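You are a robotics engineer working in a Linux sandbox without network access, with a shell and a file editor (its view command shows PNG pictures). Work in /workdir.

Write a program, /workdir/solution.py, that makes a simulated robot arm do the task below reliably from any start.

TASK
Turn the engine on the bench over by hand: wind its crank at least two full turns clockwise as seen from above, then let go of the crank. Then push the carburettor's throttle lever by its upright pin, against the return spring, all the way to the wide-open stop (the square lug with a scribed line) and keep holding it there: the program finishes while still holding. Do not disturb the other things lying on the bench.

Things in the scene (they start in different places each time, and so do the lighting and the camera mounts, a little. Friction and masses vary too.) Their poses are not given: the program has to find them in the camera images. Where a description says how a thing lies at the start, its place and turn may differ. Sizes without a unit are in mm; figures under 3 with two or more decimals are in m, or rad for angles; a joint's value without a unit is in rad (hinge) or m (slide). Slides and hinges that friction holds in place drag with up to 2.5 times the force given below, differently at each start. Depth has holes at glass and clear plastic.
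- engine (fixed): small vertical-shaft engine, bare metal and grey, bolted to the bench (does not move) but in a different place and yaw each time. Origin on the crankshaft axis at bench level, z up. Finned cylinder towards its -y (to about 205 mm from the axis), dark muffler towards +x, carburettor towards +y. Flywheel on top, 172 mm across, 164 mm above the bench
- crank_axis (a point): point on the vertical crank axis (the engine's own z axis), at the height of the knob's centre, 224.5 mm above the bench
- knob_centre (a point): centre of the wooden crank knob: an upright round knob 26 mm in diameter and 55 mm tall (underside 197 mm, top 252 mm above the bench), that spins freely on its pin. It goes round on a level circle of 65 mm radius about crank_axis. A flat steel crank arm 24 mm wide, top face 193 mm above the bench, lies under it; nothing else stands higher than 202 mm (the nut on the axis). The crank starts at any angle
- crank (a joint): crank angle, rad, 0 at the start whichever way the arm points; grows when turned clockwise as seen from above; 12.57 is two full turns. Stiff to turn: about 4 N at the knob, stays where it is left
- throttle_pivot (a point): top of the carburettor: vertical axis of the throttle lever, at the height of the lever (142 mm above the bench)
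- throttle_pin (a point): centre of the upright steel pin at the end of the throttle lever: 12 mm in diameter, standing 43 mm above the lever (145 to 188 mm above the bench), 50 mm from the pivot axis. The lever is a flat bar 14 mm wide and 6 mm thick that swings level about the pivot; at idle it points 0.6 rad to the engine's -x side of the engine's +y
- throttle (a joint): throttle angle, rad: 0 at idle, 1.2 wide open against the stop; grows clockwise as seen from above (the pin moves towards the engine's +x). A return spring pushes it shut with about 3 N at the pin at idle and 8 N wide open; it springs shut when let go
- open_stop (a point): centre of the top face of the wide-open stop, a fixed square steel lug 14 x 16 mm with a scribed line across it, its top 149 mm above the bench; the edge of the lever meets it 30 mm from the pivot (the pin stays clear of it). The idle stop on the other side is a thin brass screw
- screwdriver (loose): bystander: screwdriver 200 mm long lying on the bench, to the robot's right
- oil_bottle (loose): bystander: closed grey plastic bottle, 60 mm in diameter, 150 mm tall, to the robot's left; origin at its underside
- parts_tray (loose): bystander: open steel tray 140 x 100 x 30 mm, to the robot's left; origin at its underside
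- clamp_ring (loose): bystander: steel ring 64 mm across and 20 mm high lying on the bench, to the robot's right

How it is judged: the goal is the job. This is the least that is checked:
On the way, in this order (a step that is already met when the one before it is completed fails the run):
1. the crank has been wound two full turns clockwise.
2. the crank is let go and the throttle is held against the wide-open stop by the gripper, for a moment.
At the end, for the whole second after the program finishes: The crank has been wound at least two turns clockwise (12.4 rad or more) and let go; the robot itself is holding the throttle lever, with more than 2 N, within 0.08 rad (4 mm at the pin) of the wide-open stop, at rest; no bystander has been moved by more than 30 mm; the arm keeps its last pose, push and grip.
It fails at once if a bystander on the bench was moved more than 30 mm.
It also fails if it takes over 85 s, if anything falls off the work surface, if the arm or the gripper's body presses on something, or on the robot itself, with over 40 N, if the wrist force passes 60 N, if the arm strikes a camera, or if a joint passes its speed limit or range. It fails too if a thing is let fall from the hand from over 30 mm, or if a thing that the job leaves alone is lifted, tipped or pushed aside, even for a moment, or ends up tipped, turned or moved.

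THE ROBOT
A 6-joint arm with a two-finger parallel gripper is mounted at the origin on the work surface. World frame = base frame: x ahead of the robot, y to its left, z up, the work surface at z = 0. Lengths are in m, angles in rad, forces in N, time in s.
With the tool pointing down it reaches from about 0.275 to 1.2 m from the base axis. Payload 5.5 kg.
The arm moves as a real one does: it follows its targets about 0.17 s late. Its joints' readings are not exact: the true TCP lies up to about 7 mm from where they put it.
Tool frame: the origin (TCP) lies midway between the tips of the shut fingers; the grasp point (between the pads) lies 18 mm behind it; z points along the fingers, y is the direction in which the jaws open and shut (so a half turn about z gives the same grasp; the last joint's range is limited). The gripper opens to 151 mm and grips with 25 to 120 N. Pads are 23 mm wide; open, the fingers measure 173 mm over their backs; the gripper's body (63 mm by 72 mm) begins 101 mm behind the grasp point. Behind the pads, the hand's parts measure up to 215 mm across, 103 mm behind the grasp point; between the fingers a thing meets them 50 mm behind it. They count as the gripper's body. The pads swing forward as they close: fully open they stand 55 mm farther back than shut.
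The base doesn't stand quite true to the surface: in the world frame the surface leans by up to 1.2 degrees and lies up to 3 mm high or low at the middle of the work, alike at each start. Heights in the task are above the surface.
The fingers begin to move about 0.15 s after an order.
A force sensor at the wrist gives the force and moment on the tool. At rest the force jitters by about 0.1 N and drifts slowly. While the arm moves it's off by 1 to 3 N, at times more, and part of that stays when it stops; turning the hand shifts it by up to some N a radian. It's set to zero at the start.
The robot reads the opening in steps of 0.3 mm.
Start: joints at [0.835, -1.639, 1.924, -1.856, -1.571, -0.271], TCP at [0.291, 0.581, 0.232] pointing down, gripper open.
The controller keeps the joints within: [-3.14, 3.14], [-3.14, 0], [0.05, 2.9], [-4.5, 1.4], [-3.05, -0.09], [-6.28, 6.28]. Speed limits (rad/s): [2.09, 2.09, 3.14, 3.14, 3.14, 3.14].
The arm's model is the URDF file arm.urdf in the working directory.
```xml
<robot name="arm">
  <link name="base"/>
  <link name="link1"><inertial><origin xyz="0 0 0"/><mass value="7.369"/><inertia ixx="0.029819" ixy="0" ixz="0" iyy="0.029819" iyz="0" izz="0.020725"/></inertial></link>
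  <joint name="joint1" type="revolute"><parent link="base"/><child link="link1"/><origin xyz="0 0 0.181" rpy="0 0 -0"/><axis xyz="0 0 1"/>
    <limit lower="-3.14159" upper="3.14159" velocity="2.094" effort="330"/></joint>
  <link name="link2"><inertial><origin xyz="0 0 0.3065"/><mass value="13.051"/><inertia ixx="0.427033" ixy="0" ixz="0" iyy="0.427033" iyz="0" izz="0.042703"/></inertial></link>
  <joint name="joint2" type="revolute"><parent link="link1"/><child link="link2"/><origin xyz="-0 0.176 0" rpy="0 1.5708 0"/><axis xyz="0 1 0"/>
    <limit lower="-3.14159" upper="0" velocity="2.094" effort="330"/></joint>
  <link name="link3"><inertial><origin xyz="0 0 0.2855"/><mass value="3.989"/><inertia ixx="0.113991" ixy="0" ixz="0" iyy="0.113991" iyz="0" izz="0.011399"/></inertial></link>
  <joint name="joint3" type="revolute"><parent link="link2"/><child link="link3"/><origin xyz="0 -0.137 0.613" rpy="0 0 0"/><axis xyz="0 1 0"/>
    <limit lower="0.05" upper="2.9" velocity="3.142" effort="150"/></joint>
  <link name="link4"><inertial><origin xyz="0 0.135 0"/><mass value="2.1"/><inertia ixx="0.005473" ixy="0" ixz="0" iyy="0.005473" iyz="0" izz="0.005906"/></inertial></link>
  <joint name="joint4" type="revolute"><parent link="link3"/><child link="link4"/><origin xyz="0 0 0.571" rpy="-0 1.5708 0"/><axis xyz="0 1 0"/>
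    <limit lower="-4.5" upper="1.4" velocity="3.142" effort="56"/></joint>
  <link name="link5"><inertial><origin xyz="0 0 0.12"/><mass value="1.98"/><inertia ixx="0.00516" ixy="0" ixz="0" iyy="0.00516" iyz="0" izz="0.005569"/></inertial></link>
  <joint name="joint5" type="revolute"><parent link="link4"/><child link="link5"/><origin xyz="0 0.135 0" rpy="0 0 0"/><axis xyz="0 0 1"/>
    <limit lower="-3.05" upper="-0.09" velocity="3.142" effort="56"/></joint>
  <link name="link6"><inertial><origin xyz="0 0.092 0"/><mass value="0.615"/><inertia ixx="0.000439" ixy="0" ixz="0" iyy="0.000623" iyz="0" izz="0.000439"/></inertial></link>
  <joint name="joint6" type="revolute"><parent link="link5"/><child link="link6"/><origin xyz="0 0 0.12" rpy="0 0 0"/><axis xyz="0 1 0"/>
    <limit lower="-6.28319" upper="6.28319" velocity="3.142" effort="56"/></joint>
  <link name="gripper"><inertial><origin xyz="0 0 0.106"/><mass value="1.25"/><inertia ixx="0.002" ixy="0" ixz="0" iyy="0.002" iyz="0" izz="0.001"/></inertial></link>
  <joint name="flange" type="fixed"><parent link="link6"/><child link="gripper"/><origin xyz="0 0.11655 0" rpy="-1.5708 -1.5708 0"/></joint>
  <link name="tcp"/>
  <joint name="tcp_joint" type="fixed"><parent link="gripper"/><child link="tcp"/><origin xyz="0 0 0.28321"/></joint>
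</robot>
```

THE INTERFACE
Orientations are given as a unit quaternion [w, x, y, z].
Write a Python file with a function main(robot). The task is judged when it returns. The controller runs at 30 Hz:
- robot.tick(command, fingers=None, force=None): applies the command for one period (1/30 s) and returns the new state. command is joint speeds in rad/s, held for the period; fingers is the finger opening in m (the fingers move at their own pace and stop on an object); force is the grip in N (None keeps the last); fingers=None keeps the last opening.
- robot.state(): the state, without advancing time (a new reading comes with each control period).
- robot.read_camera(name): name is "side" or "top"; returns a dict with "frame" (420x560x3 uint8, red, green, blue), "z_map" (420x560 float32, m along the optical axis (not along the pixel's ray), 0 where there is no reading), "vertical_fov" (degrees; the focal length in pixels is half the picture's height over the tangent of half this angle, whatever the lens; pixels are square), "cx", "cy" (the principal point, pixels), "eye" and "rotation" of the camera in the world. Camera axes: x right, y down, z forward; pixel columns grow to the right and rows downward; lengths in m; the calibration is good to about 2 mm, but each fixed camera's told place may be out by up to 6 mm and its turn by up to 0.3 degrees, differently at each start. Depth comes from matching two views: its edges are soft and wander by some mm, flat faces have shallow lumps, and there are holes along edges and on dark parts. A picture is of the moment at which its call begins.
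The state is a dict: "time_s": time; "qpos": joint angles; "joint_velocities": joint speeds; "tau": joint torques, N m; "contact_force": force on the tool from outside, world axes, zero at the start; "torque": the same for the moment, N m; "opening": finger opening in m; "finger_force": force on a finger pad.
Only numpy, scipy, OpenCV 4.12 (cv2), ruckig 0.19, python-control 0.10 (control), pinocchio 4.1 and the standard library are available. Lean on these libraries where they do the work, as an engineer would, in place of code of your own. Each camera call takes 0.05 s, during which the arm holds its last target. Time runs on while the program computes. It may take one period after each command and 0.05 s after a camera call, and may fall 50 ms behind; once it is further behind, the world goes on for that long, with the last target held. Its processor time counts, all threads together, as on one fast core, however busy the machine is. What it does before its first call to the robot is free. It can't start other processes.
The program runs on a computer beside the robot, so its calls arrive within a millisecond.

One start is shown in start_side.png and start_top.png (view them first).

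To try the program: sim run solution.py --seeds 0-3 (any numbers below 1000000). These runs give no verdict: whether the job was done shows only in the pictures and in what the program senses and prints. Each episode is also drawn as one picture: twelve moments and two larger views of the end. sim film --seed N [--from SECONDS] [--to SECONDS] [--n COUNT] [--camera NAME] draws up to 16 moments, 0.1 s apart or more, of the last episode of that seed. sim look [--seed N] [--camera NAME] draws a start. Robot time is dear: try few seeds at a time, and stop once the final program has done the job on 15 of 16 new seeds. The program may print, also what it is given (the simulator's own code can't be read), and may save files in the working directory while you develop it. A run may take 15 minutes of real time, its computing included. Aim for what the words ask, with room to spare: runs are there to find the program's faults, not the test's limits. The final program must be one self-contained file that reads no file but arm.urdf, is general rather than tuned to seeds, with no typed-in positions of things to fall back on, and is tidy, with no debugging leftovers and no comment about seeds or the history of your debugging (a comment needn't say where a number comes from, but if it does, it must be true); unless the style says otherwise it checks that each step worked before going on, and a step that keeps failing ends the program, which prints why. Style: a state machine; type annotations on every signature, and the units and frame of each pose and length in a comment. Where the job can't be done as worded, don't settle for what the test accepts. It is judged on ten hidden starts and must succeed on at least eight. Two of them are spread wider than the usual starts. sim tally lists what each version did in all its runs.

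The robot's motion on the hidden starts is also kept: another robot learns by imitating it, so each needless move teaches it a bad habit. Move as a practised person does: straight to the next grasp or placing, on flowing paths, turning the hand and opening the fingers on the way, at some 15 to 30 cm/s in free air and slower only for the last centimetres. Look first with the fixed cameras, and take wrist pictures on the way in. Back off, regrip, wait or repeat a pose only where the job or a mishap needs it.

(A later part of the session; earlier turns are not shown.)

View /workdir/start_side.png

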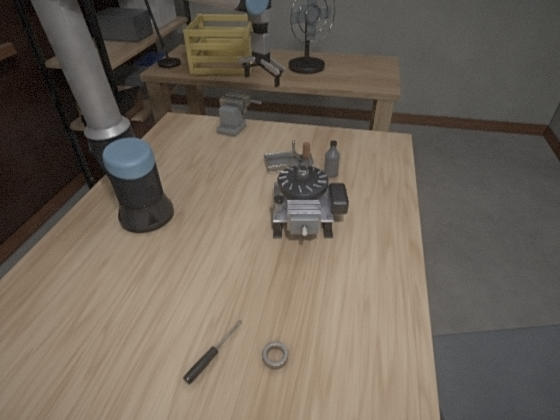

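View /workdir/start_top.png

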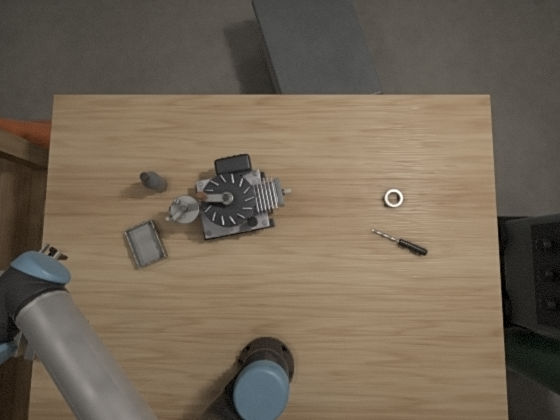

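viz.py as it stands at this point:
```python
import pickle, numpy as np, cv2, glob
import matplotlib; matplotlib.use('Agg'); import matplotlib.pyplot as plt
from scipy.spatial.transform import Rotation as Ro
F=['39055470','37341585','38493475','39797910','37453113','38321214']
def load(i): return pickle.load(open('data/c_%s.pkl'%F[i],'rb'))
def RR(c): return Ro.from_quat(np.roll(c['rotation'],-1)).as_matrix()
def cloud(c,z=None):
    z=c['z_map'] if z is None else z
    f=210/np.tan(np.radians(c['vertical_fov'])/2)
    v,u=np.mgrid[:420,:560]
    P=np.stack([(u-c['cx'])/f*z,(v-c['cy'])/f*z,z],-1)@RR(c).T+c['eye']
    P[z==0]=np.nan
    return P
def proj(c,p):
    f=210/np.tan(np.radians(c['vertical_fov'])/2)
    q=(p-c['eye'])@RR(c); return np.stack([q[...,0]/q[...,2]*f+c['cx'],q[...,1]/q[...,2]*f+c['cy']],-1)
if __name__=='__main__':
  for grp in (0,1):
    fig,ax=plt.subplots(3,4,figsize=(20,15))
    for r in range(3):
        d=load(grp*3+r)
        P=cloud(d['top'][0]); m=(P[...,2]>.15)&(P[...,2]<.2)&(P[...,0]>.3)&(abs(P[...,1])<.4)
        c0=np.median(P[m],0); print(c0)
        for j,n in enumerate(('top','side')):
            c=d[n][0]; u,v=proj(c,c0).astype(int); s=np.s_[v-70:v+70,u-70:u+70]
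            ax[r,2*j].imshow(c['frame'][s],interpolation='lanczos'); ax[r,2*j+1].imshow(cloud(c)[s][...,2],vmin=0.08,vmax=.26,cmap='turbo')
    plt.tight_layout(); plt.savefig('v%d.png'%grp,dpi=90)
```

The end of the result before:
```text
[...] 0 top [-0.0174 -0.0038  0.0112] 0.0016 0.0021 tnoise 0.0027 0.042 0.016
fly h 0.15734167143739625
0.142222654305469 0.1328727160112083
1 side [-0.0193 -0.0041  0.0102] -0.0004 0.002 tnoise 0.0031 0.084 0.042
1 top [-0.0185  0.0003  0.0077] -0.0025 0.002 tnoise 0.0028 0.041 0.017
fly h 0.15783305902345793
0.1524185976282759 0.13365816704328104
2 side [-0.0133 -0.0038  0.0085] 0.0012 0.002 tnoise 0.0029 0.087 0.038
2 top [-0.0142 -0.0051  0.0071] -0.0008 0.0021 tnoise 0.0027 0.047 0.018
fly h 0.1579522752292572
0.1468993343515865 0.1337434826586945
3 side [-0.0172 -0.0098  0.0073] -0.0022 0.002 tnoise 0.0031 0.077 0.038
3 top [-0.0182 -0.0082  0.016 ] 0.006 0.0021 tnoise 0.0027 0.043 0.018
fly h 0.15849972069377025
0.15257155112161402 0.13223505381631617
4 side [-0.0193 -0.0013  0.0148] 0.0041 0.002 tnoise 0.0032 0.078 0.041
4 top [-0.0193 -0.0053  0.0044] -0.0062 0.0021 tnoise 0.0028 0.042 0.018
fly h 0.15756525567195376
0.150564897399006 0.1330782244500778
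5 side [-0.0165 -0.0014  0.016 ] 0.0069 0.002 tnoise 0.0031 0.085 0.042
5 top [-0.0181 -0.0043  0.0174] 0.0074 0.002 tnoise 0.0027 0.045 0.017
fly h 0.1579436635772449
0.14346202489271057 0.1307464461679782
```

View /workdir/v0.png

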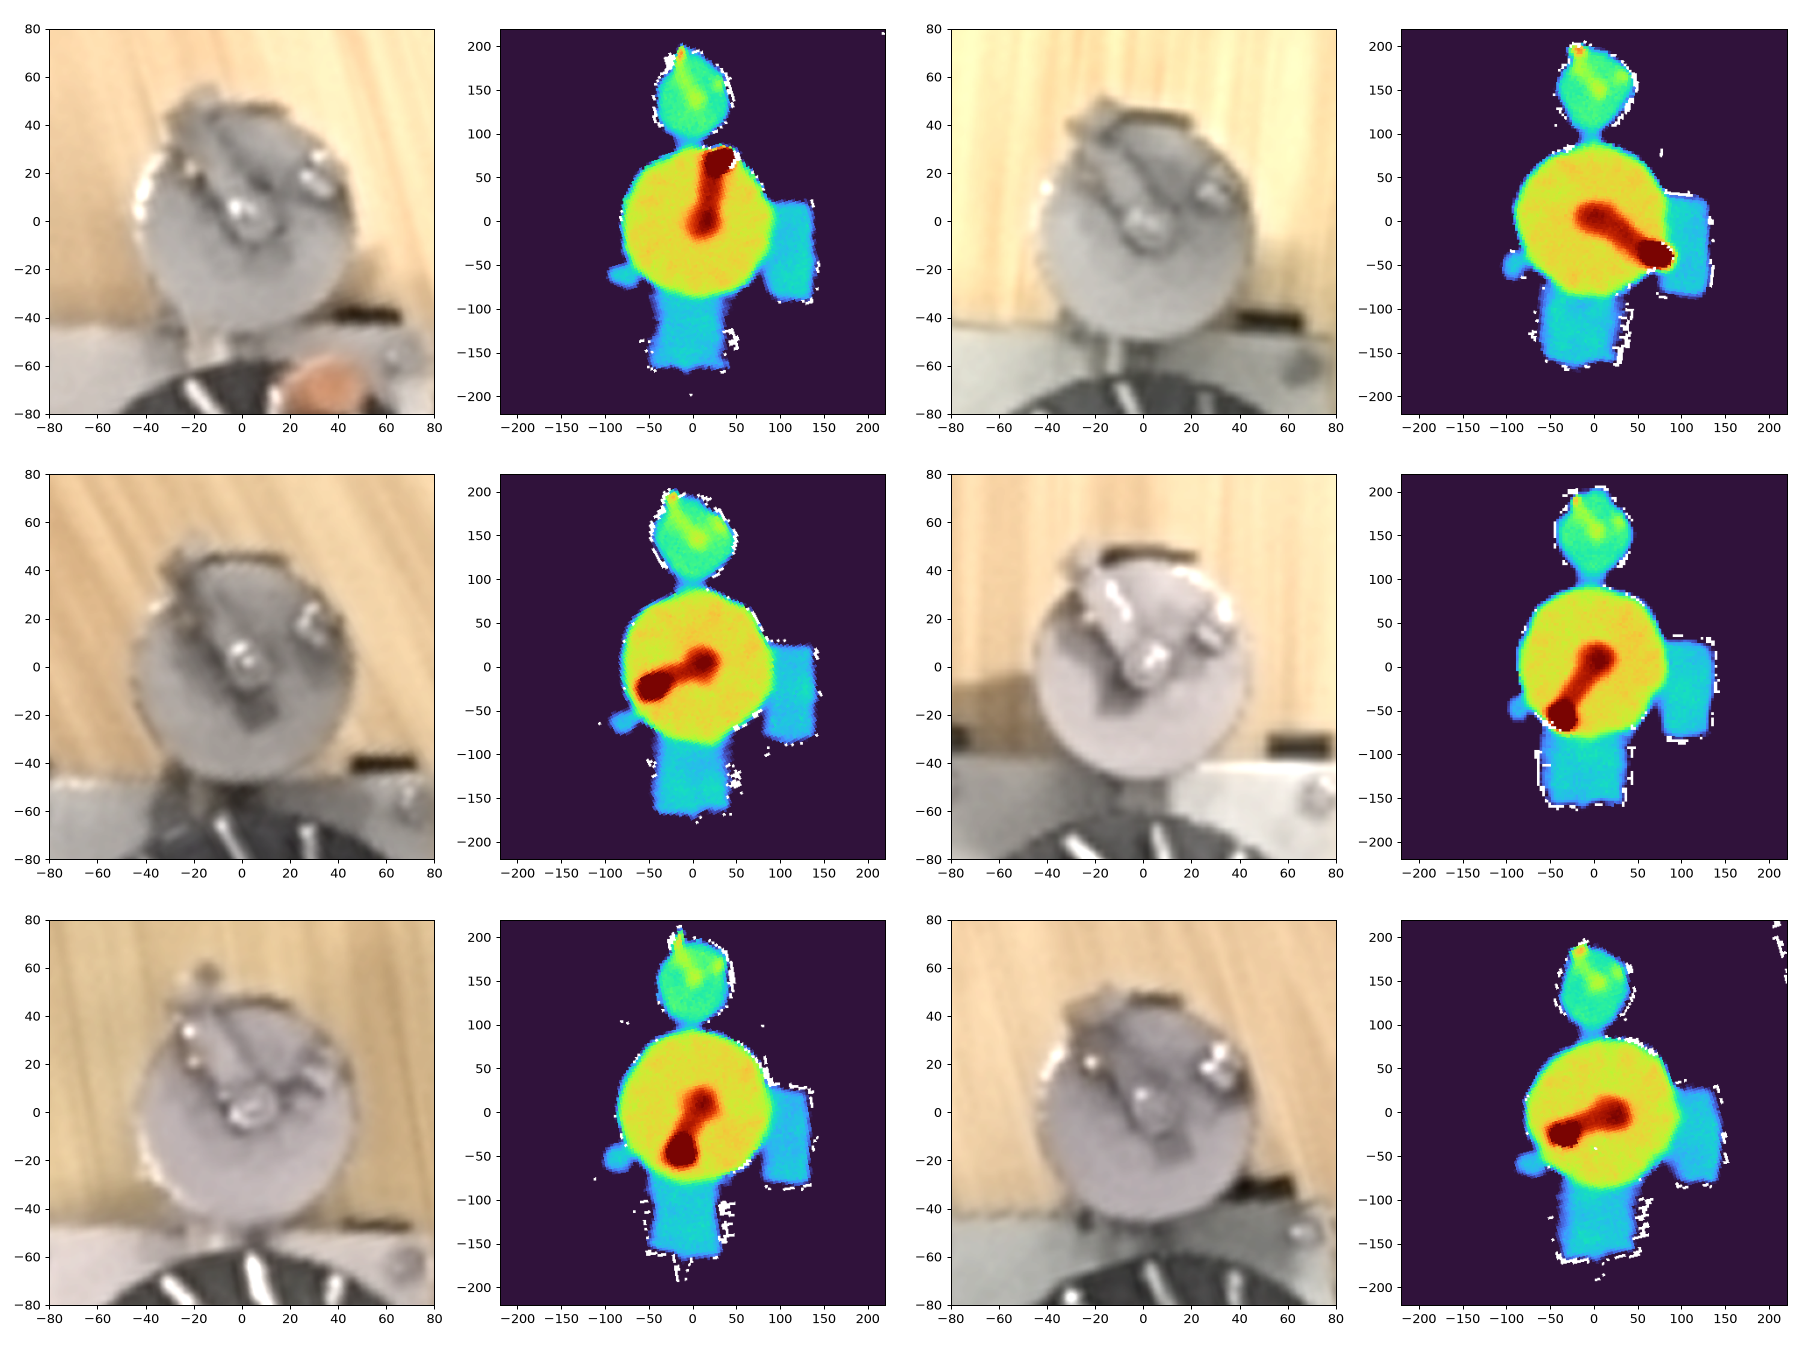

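```bash
cd /workdir; cat > p2.py <<'E'
from viz import *
from scipy import ndimage as ni
from scipy.optimize import least_squares, minimize
exec(open('p1.py').read().split('fig,ax')[0])
A=np.linspace(0,2*np.pi,90,endpoint=False); U=np.c_[np.cos(A),np.sin(A)]
def samp(c,img,pl,xy,h):
    uv=proj(c,np.concatenate([xy,(xy@pl[:2]+pl[2]+h)[...,None]],-1)).astype(np.float32)
    return cv2.remap(img,uv[...,0],uv[...,1],cv2.INTER_LINEAR)
def disc(P,m,R):
    res=.002; xy=P[m][:,:2]; lo=xy.min(0)-R; ij=((xy-lo)/res).round().astype(int); G=np.zeros(ij.max(0)+int(R/res),np.float32); np.add.at(G,tuple(ij.T),1)
    n=int(R/res)+12; g=np.arange(-n,n+1)*res; r=np.hypot(*np.meshgrid(g,g)); K=np.clip((R-r)/.012+.5,0,1).astype(np.float32)
    S=cv2.filter2D(G,-1,K,borderType=0); return lo+res*np.array(np.unravel_index(S.argmax(),S.shape)),S.max()
def rim(c,im,pl,c0,R,h):
    g=np.arange(-.008,.0081,.0005); C=c0+np.stack(np.meshgrid(g,g),-1).reshape(-1,1,2)
    d=samp(c,im,pl,C+(R+.002)*U,h)-samp(c,im,pl,C+(R-.002)*U,h)
    s=np.sqrt(np.linalg.norm(d,axis=-1)).mean(1); return C[s.argmax(),0],s.max()
fig,ax=plt.subplots(3,4,figsize=(20,15)); ax=ax.ravel()
mm=lambda x:(np.array(x)*1000).round(1)
for i in range(6):
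    d=load(i)
    for j,n in enumerate(('top','side')):
        c=d[n][0]; Z=np.stack([x['z_map'] for x in d[n][:2]]); cnt=(Z>0).sum(0); z=Z.sum(0)/np.maximum(cnt,1)
        P=cloud(c,z); pl,s=plane(P); H=P[...,2]-P[...,:2]@pl[:2]-pl[2]
        im0=np.mean([x['frame'] for x in d[n][:2]],0).astype(np.float32); im=np.log(im0+10); im=im.mean(-1,keepdims=True)+3*(im-im.mean(-1,keepdims=True))
        f,s=disc(P,(H>.15)&(H<.26)&(P[...,0]>.2)&(abs(P[...,1])<.6),.086)
        r=np.linalg.norm(P[...,:2]-f,axis=-1)
        cb,s2=disc(P,(H>.126)&(H<.16)&(r>.1)&(r<.21),.045)
        k=P[(H>.225)&(H<.27)&(r<.1)][:,:2].mean(0)
        bf=max([(rim(c,im,pl,f,R,.157)[1],R) for R in np.arange(.082,.090,.001)])[1]
        bc=max([(rim(c,im,pl,cb,R,.135)[1],R) for R in np.arange(.041,.050,.001)])[1]
        f2=rim(c,im,pl,f,.086,.157)[0]; cb2=rim(c,im,pl,cb,.045,.135)[0]; k2=rim(c,im,pl,k,.013,.25)[0]
        print(i,n,mm(f),mm(f2-f),'carb',mm(cb),mm(cb2-cb),'knob',mm(k),mm(k2-k),'R',mm([bf,bc]),'D',mm([np.linalg.norm(x) for x in(cb-f,cb2-f2,k-f,k2-f2)]),int(s),int(s2))
        a=ax[2*i+j]; o=f+[0,.05]; a.imshow(np.clip(ortho(c,im0,pl,o,.157,0,.16,.0005)*1.8,0,255).astype(np.uint8),origin='lower',extent=[o[0]-.16,o[0]+.16,o[1]-.16,o[1]+.16])
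        for cc,R,h,col in((f,.086,.157,'r'),(f2,.086,.157,'c'),(cb,.045,.135,'r'),(cb2,.045,.135,'c'),(k,.013,.252,'r'),(k2,.013,.252,'c'),(f,.009,.202,'r'),(f2,.009,.202,'c')):
            e=c['eye']; q=e[:2]+(cc+R*U-e[:2])*(e[2]-.157)/(e[2]-h); a.plot(*q.T,col,lw=.6)
plt.tight_layout(); plt.savefig('v0.png',dpi=100)
E
python3 p2.py
```

View /workdir/v0.png

```text
0 top [ 622.9 -106.2] [-2.5  0. ] carb [661.2  33.3] [ 3. -2.] knob [645.1 -47.5] [-2. -2.] R [85. 47.] D [144.7 144.4  62.8  61.1] 1994 495
0 side [ 616.3 -108.4] [-1.  -4.5] carb [658.7  26.8] [-1.5  3. ] knob [644.6 -47.3] [ 0. -8.] R [84. 41.] D [141.7 148.7  67.4  64.6] 1830 171
1 top [576.6 -51.4] [0. 2.] carb [567.   99.4] [ 3.  -3.5] knob [632.8 -80.6] [0.5 1. ] R [85. 45.] D [151.1 145.5  63.3  64.2] 1992 480
1 side [580.7 -61.4] [ 3. -8.] carb [575.9  78.5] [ 0.5 -1. ] knob [638.5 -92. ] [ 2.5 -7. ] R [83. 44.] D [140.  147.1  65.3  64.4] 1518 249
2 top [555.  -94.7] [ 0.5 -1.5] carb [622.3  34.7] [ 0. -2.] knob [493.  -89.5] [2.  3.5] R [85. 45.] D [145.8 145.1  62.2  61.3] 1925 504
2 side [555.4 -96.2] [ 1.5 -3. ] carb [618.6  30. ] [1.5 1.5] knob [491.8 -85.2] [ 0.5 -8. ] R [84. 45.] D [141.2 145.2  64.5  64.8] 1701 286
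3 top [ 476.2 -129.9] [-0.5  1. ] carb [477.4  18.2] [-2.  -1.5] knob [ 441.3 -180.8] [ 2.  -3.5] R [85. 46.] D [148.1 145.6  61.7  64.1] 1997 500
3 side [ 479.1 -129.3] [ 1.5 -5. ] carb [482.7  21. ] [-4. -6.] knob [ 445.6 -179. ] [ 2.5 -7. ] R [84. 43.] D [150.4 149.4  59.9  61. ] 1632 299
4 top [595.8   5.8] [0. 0.] carb [620.7 149.5] [ 0.  -1.5] knob [559.8 -41.7] [-2. -3.] R [85. 45.] D [145.9 144.4  59.5  63.1] 1916 465
4 side [ 5.958e+02 -2.000e-01] [ 2. -8.] carb [620.9 145.2] [ 3.  -6.5] knob [559.4 -46.9] [ 2.5 -8. ] R [84. 45.] D [147.6 149.2  59.2  58.9] 1289 204
5 top [ 634.  -154.8] [2. 0.] carb [667.7 -13.3] [ 5.5 -3.5] knob [ 571.8 -155.6] [-1.  -1.5] R [84. 44.] D [145.5 143.   62.1  65.2] 1824 442
5 side [ 636.1 -160.7] [-1. -5.] carb [671.2 -18. ] [ 3. -8.] knob [ 576.5 -157. ] [-1.5 -8. ] R [83. 46.] D [146.9 145.   59.8  60.1] 1994 337
```

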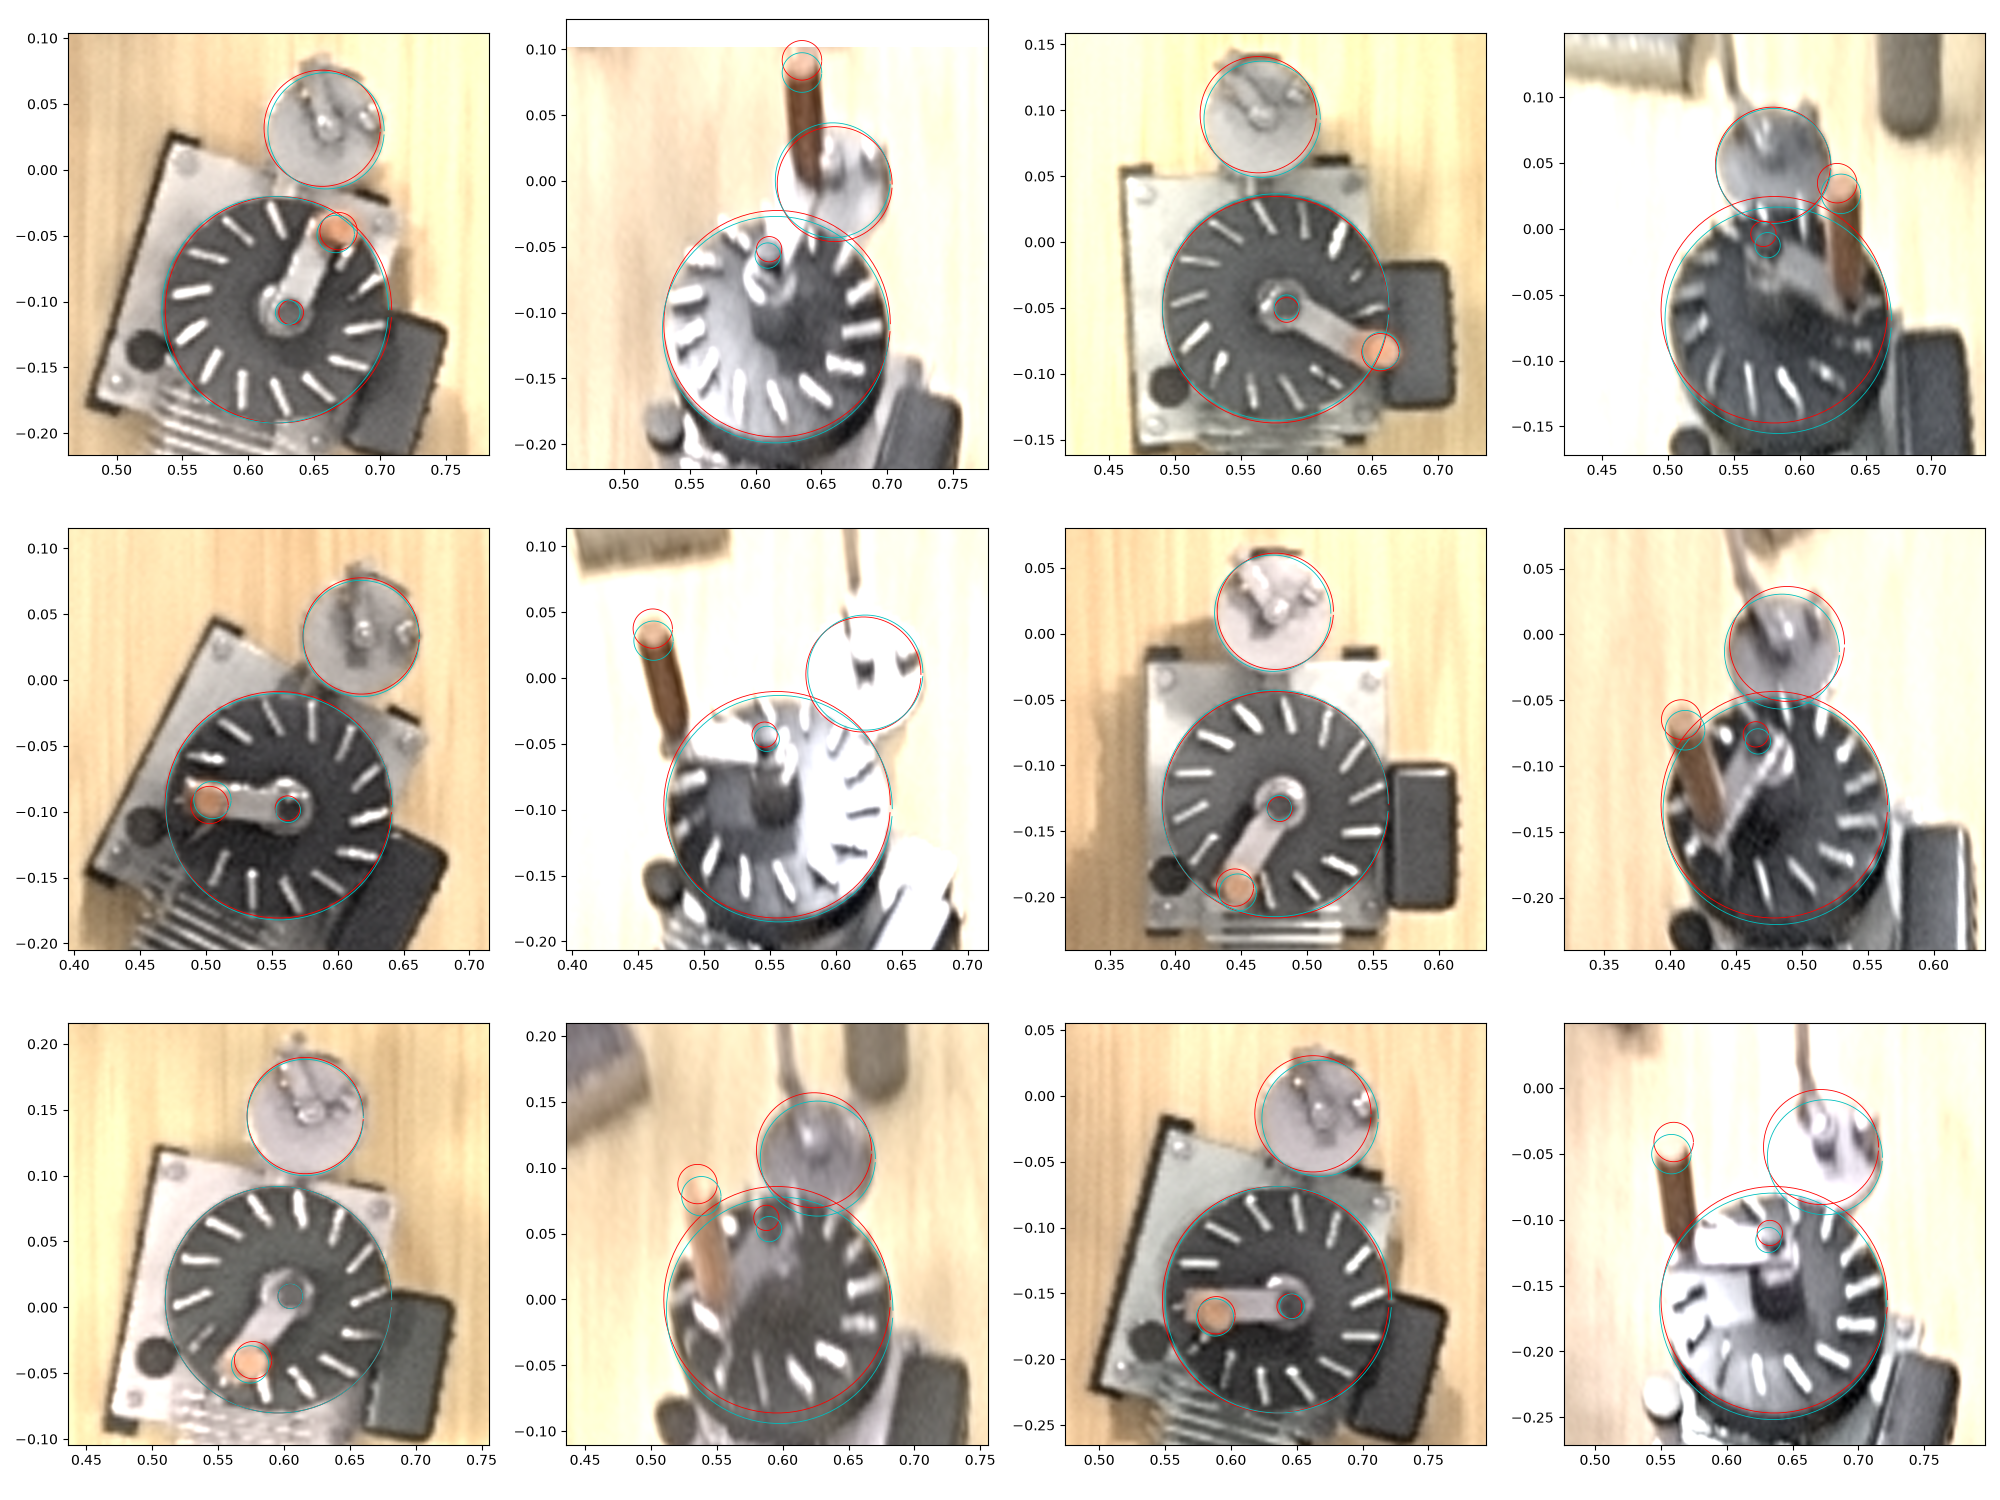

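```bash
cd /workdir; cat > base.py <<'E'
"""Wind an engine's crank two turns, let go, then hold its throttle wide open.

Units: m, rad, N, s throughout.
Frames:
  world  the robot's base frame.
  bench  the world frame tilted and shifted so that z = 0 is the bench top.
  tool   origin at the TCP, z along the fingers, y along the travel of the jaws.
A hand pose is [x, y, z, yaw]: the TCP in the bench frame (m) with the fingers square to the
bench, and the bearing of the tool's y axis (rad). Bearings are anticlockwise from the bench
frame's x axis as seen from above, so turning clockwise makes them fall.
"""
from __future__ import annotations

from enum import Enum, auto
from typing import Any, Callable, NamedTuple

import cv2
import numpy as np
import pinocchio as pin
from ruckig import InputParameter, Ruckig, Trajectory
from scipy.spatial.transform import Rotation

Array = np.ndarray

# The engine: sizes in m, heights (_Z) in m in the bench frame, angles in rad.
FLYWHEEL_RADIUS = 0.086
FLYWHEEL_FACE_Z = 0.157  # the face between the fan blades
CRANK_RADIUS = 0.065
KNOB_DIAMETER = 0.026
KNOB_TOP_Z = 0.252
PLATE_RADIUS = 0.045  # round top plate of the carburettor, centred on the throttle pivot
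PLATE_Z = 0.135
LEVER_RADIUS = 0.050
PIN_DIAMETER = 0.012
PIN_TOP_Z = 0.188
IDLE_ANGLE = 0.6  # lever at idle, anticlockwise from the engine's +y
THROTTLE_TRAVEL = 1.2

# The robot.
DT = 1 / 30  # s, control period
JOINT_SPEED = 0.8 * np.array([2.09, 2.09, 3.14, 3.14, 3.14, 3.14])  # rad/s
#MOTION

class StepFailed(Exception):
    """A step did not do what it should; the message says what was found."""


def heading(bearing: float | Array) -> Array:
    """Level unit vector(s) at a bearing (rad, bench frame)."""
    return np.stack([np.cos(bearing), np.sin(bearing)], axis=-1)


def bearing_of(vector: Array) -> float:
    """Bearing (rad) of a vector in the bench frame."""
    return float(np.arctan2(vector[1], vector[0]))


def wrap(angle: float, period: float = 2 * np.pi) -> float:
    """The angle (rad) brought to within half a period of zero."""
    return (angle + period / 2) % period - period / 2


# ---------------------------------------------------------------- seeing

class Engine(NamedTuple):
    """Where the engine's parts are, in the bench frame."""
    axis: Array  # crank axis, xy, m
    knob_bearing: float  # of the knob from the crank axis, rad
    pivot: Array  # throttle pivot, xy, m
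    idle_bearing: float  # of the throttle pin from its pivot at idle, rad


class View:
    """What one fixed camera sees, in the bench frame as that camera measures it."""

    def __init__(self, robot: Any, name: str) -> None:
        shots = [robot.read_camera(name) for _ in range(2)]
        shot = shots[0]
        self.name = name
        depths = np.stack([s["z_map"] for s in shots])
        depth = depths.sum(0) / np.maximum((depths > 0).sum(0), 1)  # m, along the optical axis
        self.focal = depth.shape[0] / 2 / np.tan(np.radians(shot["vertical_fov"]) / 2)  # pixels
        self.principal = np.array([shot["cx"], shot["cy"]])  # pixels
        rows, cols = np.nonzero(depth)
        rays = np.c_[(np.c_[cols, rows] - self.principal) / self.focal, np.ones(len(rows))]
        seen = rays * depth[rows, cols, None]  # m, camera frame
        turn = Rotation.from_quat(np.roll(shot["rotation"], -1)).as_matrix()
        eye = np.asarray(shot["eye"], float)  # m, world frame
        self.plane = fit_bench(seen[::11] @ turn.T + eye)
        self.pose = bench_frame(self.plane).inverse() * pin.SE3(turn, eye)  # m, bench frame
        points = seen @ self.pose.rotation.T + self.pose.translation
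        self.points = points[within_reach(points) & (points[:, 2] > 0.1)]  # m, bench frame
        # Log colour with the hue stressed: edges then look alike in any light.
        colour = np.log(np.mean([s["frame"] for s in shots], axis=0, dtype=np.float32) + 10)
        self.colour = cv2.transform(colour, 3 * np.eye(3) - 2 / 3)

    def layer(self, low: float, high: float, centre: Array | None = None,
              near: float = 0.0, far: float = np.inf) -> Array:
        """xy of the points between two heights, and in a ring round centre (m, bench frame)."""
        xy = self.points[(self.points[:, 2] > low) & (self.points[:, 2] < high), :2]
        if centre is None:
            return xy
        distance = np.linalg.norm(xy - centre, axis=1)
        return xy[(distance >= near) & (distance < far)]

    def colour_at(self, xy: Array, height: float) -> Array:
        """Colours at a 2-D array of places xy at one height (m, bench frame)."""
        places = np.dstack([xy, np.full(xy.shape[:2], height)])
        local = (places - self.pose.translation) @ self.pose.rotation  # m, camera frame
        pixels = local[..., :2] / local[..., 2:] * self.focal + self.principal
        return cv2.remap(self.colour, pixels.astype(np.float32), None, cv2.INTER_LINEAR)

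    def find_disc(self, xy: Array, radius: float, what: str) -> Array:
        """Centre of the disc that covers the most points (m, bench frame)."""
        if len(xy) == 0:
            raise StepFailed(f"the {self.name} camera shows no {what}")
        cell = 0.002  # m
        corner = xy.min(0) - radius
        cells = np.rint((xy - corner) / cell).astype(int)
        counts = np.zeros(cells.max(0) + int(radius / cell), np.float32)
        np.add.at(counts, tuple(cells.T), 1)
        half = int(radius / cell) + 4
        steps = np.arange(-half, half + 1) * cell
        disc = np.clip((radius - np.hypot(*np.meshgrid(steps, steps))) / (6 * cell) + 0.5, 0, 1)
        covered = cv2.filter2D(counts, -1, disc, borderType=cv2.BORDER_CONSTANT)
        centre = corner + cell * np.array(np.unravel_index(covered.argmax(), covered.shape))
        distance = np.linalg.norm(np.append(centre, FLYWHEEL_FACE_Z) - self.pose.translation)
        if covered.max() < 0.3 * np.pi * (radius * self.focal / distance) ** 2:
            raise StepFailed(f"the {self.name} camera shows too little of the {what}")
        return centre

    def snap_to_rim(self, guess: Array, radius: float, height: float) -> Array:
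        """Centre near guess of the level circle with the best colour edge (m, bench frame)."""
        steps = np.linspace(-0.009, 0.009, 31)
        centres = guess + np.dstack(np.meshgrid(steps, steps)).reshape(-1, 1, 2)
        spokes = heading(np.linspace(0, 2 * np.pi, 72, endpoint=False))
        edge = (self.colour_at(centres + (radius + 0.002) * spokes, height)
                - self.colour_at(centres + (radius - 0.002) * spokes, height))
        return centres[np.sqrt(np.linalg.norm(edge, axis=-1)).mean(1).argmax(), 0]

    def find_crank(self) -> tuple[Array, Array]:
        """xy of the crank axis and of the knob from depth alone (m, bench frame)."""
        face = self.layer(FLYWHEEL_FACE_Z - 0.012, FLYWHEEL_FACE_Z + 0.02)
        axis = self.find_disc(face, FLYWHEEL_RADIUS, "flywheel")
        with_crank = self.layer(FLYWHEEL_FACE_Z - 0.012, KNOB_TOP_Z + 0.02, axis, far=0.11)
        axis = self.find_disc(with_crank, FLYWHEEL_RADIUS, "flywheel")
        knob = self.layer(KNOB_TOP_Z - 0.035, KNOB_TOP_Z + 0.02, axis,
                          CRANK_RADIUS - 0.03, CRANK_RADIUS + 0.03)
        if len(knob) < 5:
            raise StepFailed(f"the {self.name} camera shows no crank knob")
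        return axis, knob.mean(0)

    def snap_to_knob(self, axis: Array, guess: float) -> float:
        """Bearing near guess (rad) of the knob's wooden top from axis (m, bench frame)."""
        bearings = guess + np.linspace(-0.15, 0.15, 61)
        centres = (axis + CRANK_RADIUS * heading(bearings))[:, None]
        rim = KNOB_DIAMETER / 2 * heading(np.linspace(0, 2 * np.pi, 36, endpoint=False))
        edge = (self.colour_at(centres + 0.75 * rim, KNOB_TOP_Z)
                - self.colour_at(centres + 1.25 * rim, KNOB_TOP_Z))
        return float(bearings[(edge[..., 0] - 0.5 * edge[..., 2]).mean(1).argmax()])


def within_reach(points: Array) -> Array:
    """Mask of the points (m, world or bench frame) in the arm's reach and ahead of it."""
    distance = np.hypot(points[:, 0], points[:, 1])
    return (points[:, 0] > 0.15) & (distance > 0.2) & (distance < 1.1)


def fit_bench(points: Array) -> Array:
    """[a, b, c] of the bench top z = a x + b y + c among the points (m, world frame)."""
    points = points[within_reach(points)]
    design = np.c_[points[:, :2], np.ones(len(points))]
    plane = np.zeros(3)
    for tolerance in (0.05, 0.02, 0.01, 0.006):
        near = np.abs(design @ plane - points[:, 2]) < tolerance
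        if near.sum() < 500:
            raise StepFailed("the bench top is not in view")
        plane = np.linalg.lstsq(design[near], points[near, 2], rcond=None)[0]
    return plane


def bench_frame(plane: Array) -> pin.SE3:
    """The bench frame in the world frame (m) for a plane from fit_bench."""
    return pin.SE3(pin.exp3(np.array([plane[1], -plane[0], 0.0])), np.array([0, 0, plane[2]]))


def survey(robot: Any) -> tuple[pin.SE3, Engine]:
    """The bench frame (m, world frame) and the engine, from both fixed cameras."""
    top = View(robot, "top")
    top_axis, top_knob = top.find_crank()
    side = View(robot, "side")
    side_axis, side_knob = side.find_crank()
    plate = top.layer(PLATE_Z - 0.009, PLATE_Z + 0.025, top_axis, 0.10, 0.20)
    pivot = top.snap_to_rim(top.find_disc(plate, PLATE_RADIUS, "carburettor"), PLATE_RADIUS, PLATE_Z)
    axis = top.snap_to_rim(top_axis, FLYWHEEL_RADIUS, FLYWHEEL_FACE_Z)
    knob_bearing = top.snap_to_knob(axis, bearing_of(top_knob - axis))
    # The top view gives the layout; the two cameras' mounting errors are averaged.
    disagreement = (side_axis - top_axis + side_knob - top_knob) / 2  # m, bench frame
    if np.linalg.norm(disagreement) > 0.03:
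        raise StepFailed("the two cameras disagree on where the engine is")
    shift = disagreement / 2
    engine = Engine(axis + shift, knob_bearing, pivot + shift, bearing_of(pivot - axis) + IDLE_ANGLE)
    return bench_frame((top.plane + side.plane) / 2), engine


# ---------------------------------------------------------------- moving

class Arm:
    """Steers the hand by poses in the bench frame, one control period at a time."""

    def __init__(self, robot: Any) -> None:
        self.model = pin.buildModelFromUrdf("arm.urdf")
        self.data = self.model.createData()
        self.tcp = self.model.getFrameId("tcp")
        self.robot = robot
        self.bench = pin.SE3.Identity()  # m, world frame
        self.state = robot.state()
        self.joints = np.array(self.state["qpos"], float)  # rad, as commanded
        self.force_bias = np.zeros(3)  # N, world frame

    def pose_at(self, joints: Array) -> Array:
        """Hand pose (m, rad, bench frame) for joint angles (rad)."""
        pin.framesForwardKinematics(self.model, self.data, joints)
        tool = self.bench.actInv(self.data.oMf[self.tcp])
        return np.append(tool.translation, bearing_of(tool.rotation[:, 1]))

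    def pose(self) -> Array:
        """Measured hand pose (m, rad, bench frame)."""
        return self.pose_at(np.asarray(self.state["qpos"], float))

    def target(self) -> Array:
        """Commanded hand pose (m, rad, bench frame)."""
        return self.pose_at(self.joints)

    def force(self) -> Array:
        """Force on the hand (N, bench frame)."""
        return self.bench.rotation.T @ (self.state["contact_force"] - self.force_bias)

    def tare(self) -> None:
        """Zero the force reading; the hand must be touching nothing."""
        self.force_bias = np.array(self.state["contact_force"], float)

    def step(self, pose: Array, opening: float | None = None, grip: float | None = None) -> None:
        """Command a nearby hand pose (m, rad, bench frame), opening (m) and grip (N)."""
        jaws = np.append(heading(pose[3]), 0.0)
        down = np.array([0.0, 0.0, -1.0])
        goal = self.bench * pin.SE3(np.c_[np.cross(jaws, down), jaws, down], np.array(pose[:3]))
        joints = self.joints.copy()
        for _ in range(3):
            pin.framesForwardKinematics(self.model, self.data, joints)
            error = pin.log6(self.data.oMf[self.tcp].actInv(goal)).vector
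            jacobian = pin.computeFrameJacobian(self.model, self.data, joints, self.tcp)
            joints += np.linalg.solve(jacobian, error)
        if (np.any(joints < self.model.lowerPositionLimit + 0.03)
                or np.any(joints > self.model.upperPositionLimit - 0.03)):
            raise StepFailed("the path leaves the range of the joints")
        speeds = (joints - self.joints) / DT
        speeds /= max(1.0, np.max(np.abs(speeds) / JOINT_SPEED))
        self.joints += speeds * DT
        self.state = self.robot.tick(speeds, fingers=opening, force=grip)


def ramp(distance: float, speed: float, acceleration: float, end_speed: float = 0.0) -> Array:
    """Jerk-limited travel from rest over a signed distance (m or rad), one value per period."""
    request = InputParameter(1)
    request.current_position = [0.0]
    request.target_position = [distance]
    request.target_velocity = [end_speed]
    request.max_velocity = [speed]
    request.max_acceleration = [acceleration]
    request.max_jerk = [5 * acceleration]
    trajectory = Trajectory(1)
    Ruckig(1).calculate(request, trajectory)
    times = np.linspace(0, trajectory.duration, int(trajectory.duration / DT) + 2)
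    return np.array([trajectory.at_time(t)[0][0] for t in times])

E
cat > logw.py <<'E'

import pickle as _pk
class _Log:
    def __init__(s,r): s.r=r; s.L=[]; s.C=[]
    def state(s): x=s.r.state(); s.s0=getattr(s,'s0',x); return x
    def read_camera(s,n): c=s.r.read_camera(n); s.C.append((n,c)); return c
    def tick(s,c,fingers=None,force=None):
        x=s.r.tick(c,fingers=fingers,force=force); s.L.append(dict(x,cmd=np.array(c),fingers=fingers)); return x
_main=main
def main(robot):
    l=_Log(robot)
    try: _main(l)
    finally:
        n=len(l.L)
        for _ in range(30): l.tick(np.zeros(6))
        l.read_camera('side'); l.read_camera('top')
        name='data/r_%d.pkl'%int(l.C[0][1]['eye'][0]*1e8); print(name)
        _pk.dump(dict(L=l.L,C=l.C,s0=l.s0,n=n),open(name,'wb'))
E
cat > idt.py <<'E'
def main(robot):
    arm=Arm(robot); arm.bench,e=survey(robot); print(e, robot.state()['time_s'])
    def go(p,o=None,v=.3):
        s=arm.target(); d=p-s; d[3]=wrap(d[3],np.pi); L=np.linalg.norm(d[:3])
        for x in ramp(L,v,.6): 
            arm.step(s+d*x/L,o)
            if np.linalg.norm(arm.force())>25: raise StepFailed('f')
    k=e.axis+CRANK_RADIUS*heading(e.knob_bearing); y=e.knob_bearing+np.pi/2
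    go(np.r_[k,.29,y],.065); go(np.r_[k,.217,y],v=.1)
    p=arm.target()
    for _ in range(10): arm.step(p)
    for _ in range(35): arm.step(p,0.,40)
    u=np.r_[heading(e.knob_bearing),0,0]; t=np.r_[heading(e.knob_bearing-np.pi/2),0,0]
    for d,a in((u,.0015),(np.r_[0,0,1.,0],.0007),(t,.006)):
        for i in range(75):
            arm.step(p+d*a*np.sin(min(i/60,1)*2*np.pi))
            if np.linalg.norm(arm.force())>35: return
E
cat base.py idt.py logw.py > dev_id.py; sim run dev_id.py --seeds 1
cat > pl.py <<'E'
import sys,pickle,numpy as np,pinocchio as pin
import matplotlib; matplotlib.use('Agg'); import matplotlib.pyplot as plt
m=pin.buildModelFromUrdf('arm.urdf'); D=m.createData(); fid=m.getFrameId('tcp')
def fk(q): pin.framesForwardKinematics(m,D,q); M=D.oMf[fid]; return np.r_[M.translation,np.arctan2(M.rotation[1,1],M.rotation[0,1])]
def ld(f):
    d=pickle.load(open(f,'rb')); L=d['L']; g={k:np.array([x[k] for x in L]) for k in L[0]}
    g['qc']=d['s0']['qpos']+np.cumsum(g['cmd'],0)/30; g['pc']=np.array([fk(q) for q in g['qc']]); g['p']=np.array([fk(q) for q in g['qpos']]); g['C']=d['C']; g['n']=d['n']; return g
if __name__=='__main__':
    fs=sys.argv[1:]; fig,AX=plt.subplots(6,len(fs),figsize=(18,15),squeeze=False)
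    for ax,f in zip(AX.T,fs):
        g=ld(f); t=g['time_s']
        ax[0].plot(t,g['contact_force']); ax[1].plot(t,g['torque']); ax[2].plot(t,g['opening']*1e3,t,g['finger_force'])
        ax[3].plot(t[5:],(g['pc'][:-5]-g['p'][5:])[:,:3]*1e3); ax[4].plot(t,g['p'][:,:3]); ax[5].plot(t[1:],np.linalg.norm(np.diff(g['p'][:,:3],axis=0),axis=1)*30)
        for a,n in zip(ax,'force torque open lagerr pos speed'.split()): a.grid(); a.set_ylabel(n)
    plt.tight_layout(); plt.savefig('v0.png',dpi=90)
E
python3 pl.py data/r_37341585.pkl; ls pics
```

View /workdir/v0.png

```text
seed 1: ran (16.0 s)
  peaks (forces smoothed over 0.04 s; joint_speed as a share of its limit): {'wrist_N': 25.71, 'joint_speed': 0.37}
  printed:
    Engine(axis=array([ 0.57725984, -0.05529314]), knob_bearing=-0.5085963895268574, pivot=array([0.57065545, 0.08960652]), idle_bearing=2.216343840647977) 0.2
    data/r_37341585.pkl
seed 1 drawn, picture: /workdir/pics/film_7_1.png
1 run
film_7_1.png
```

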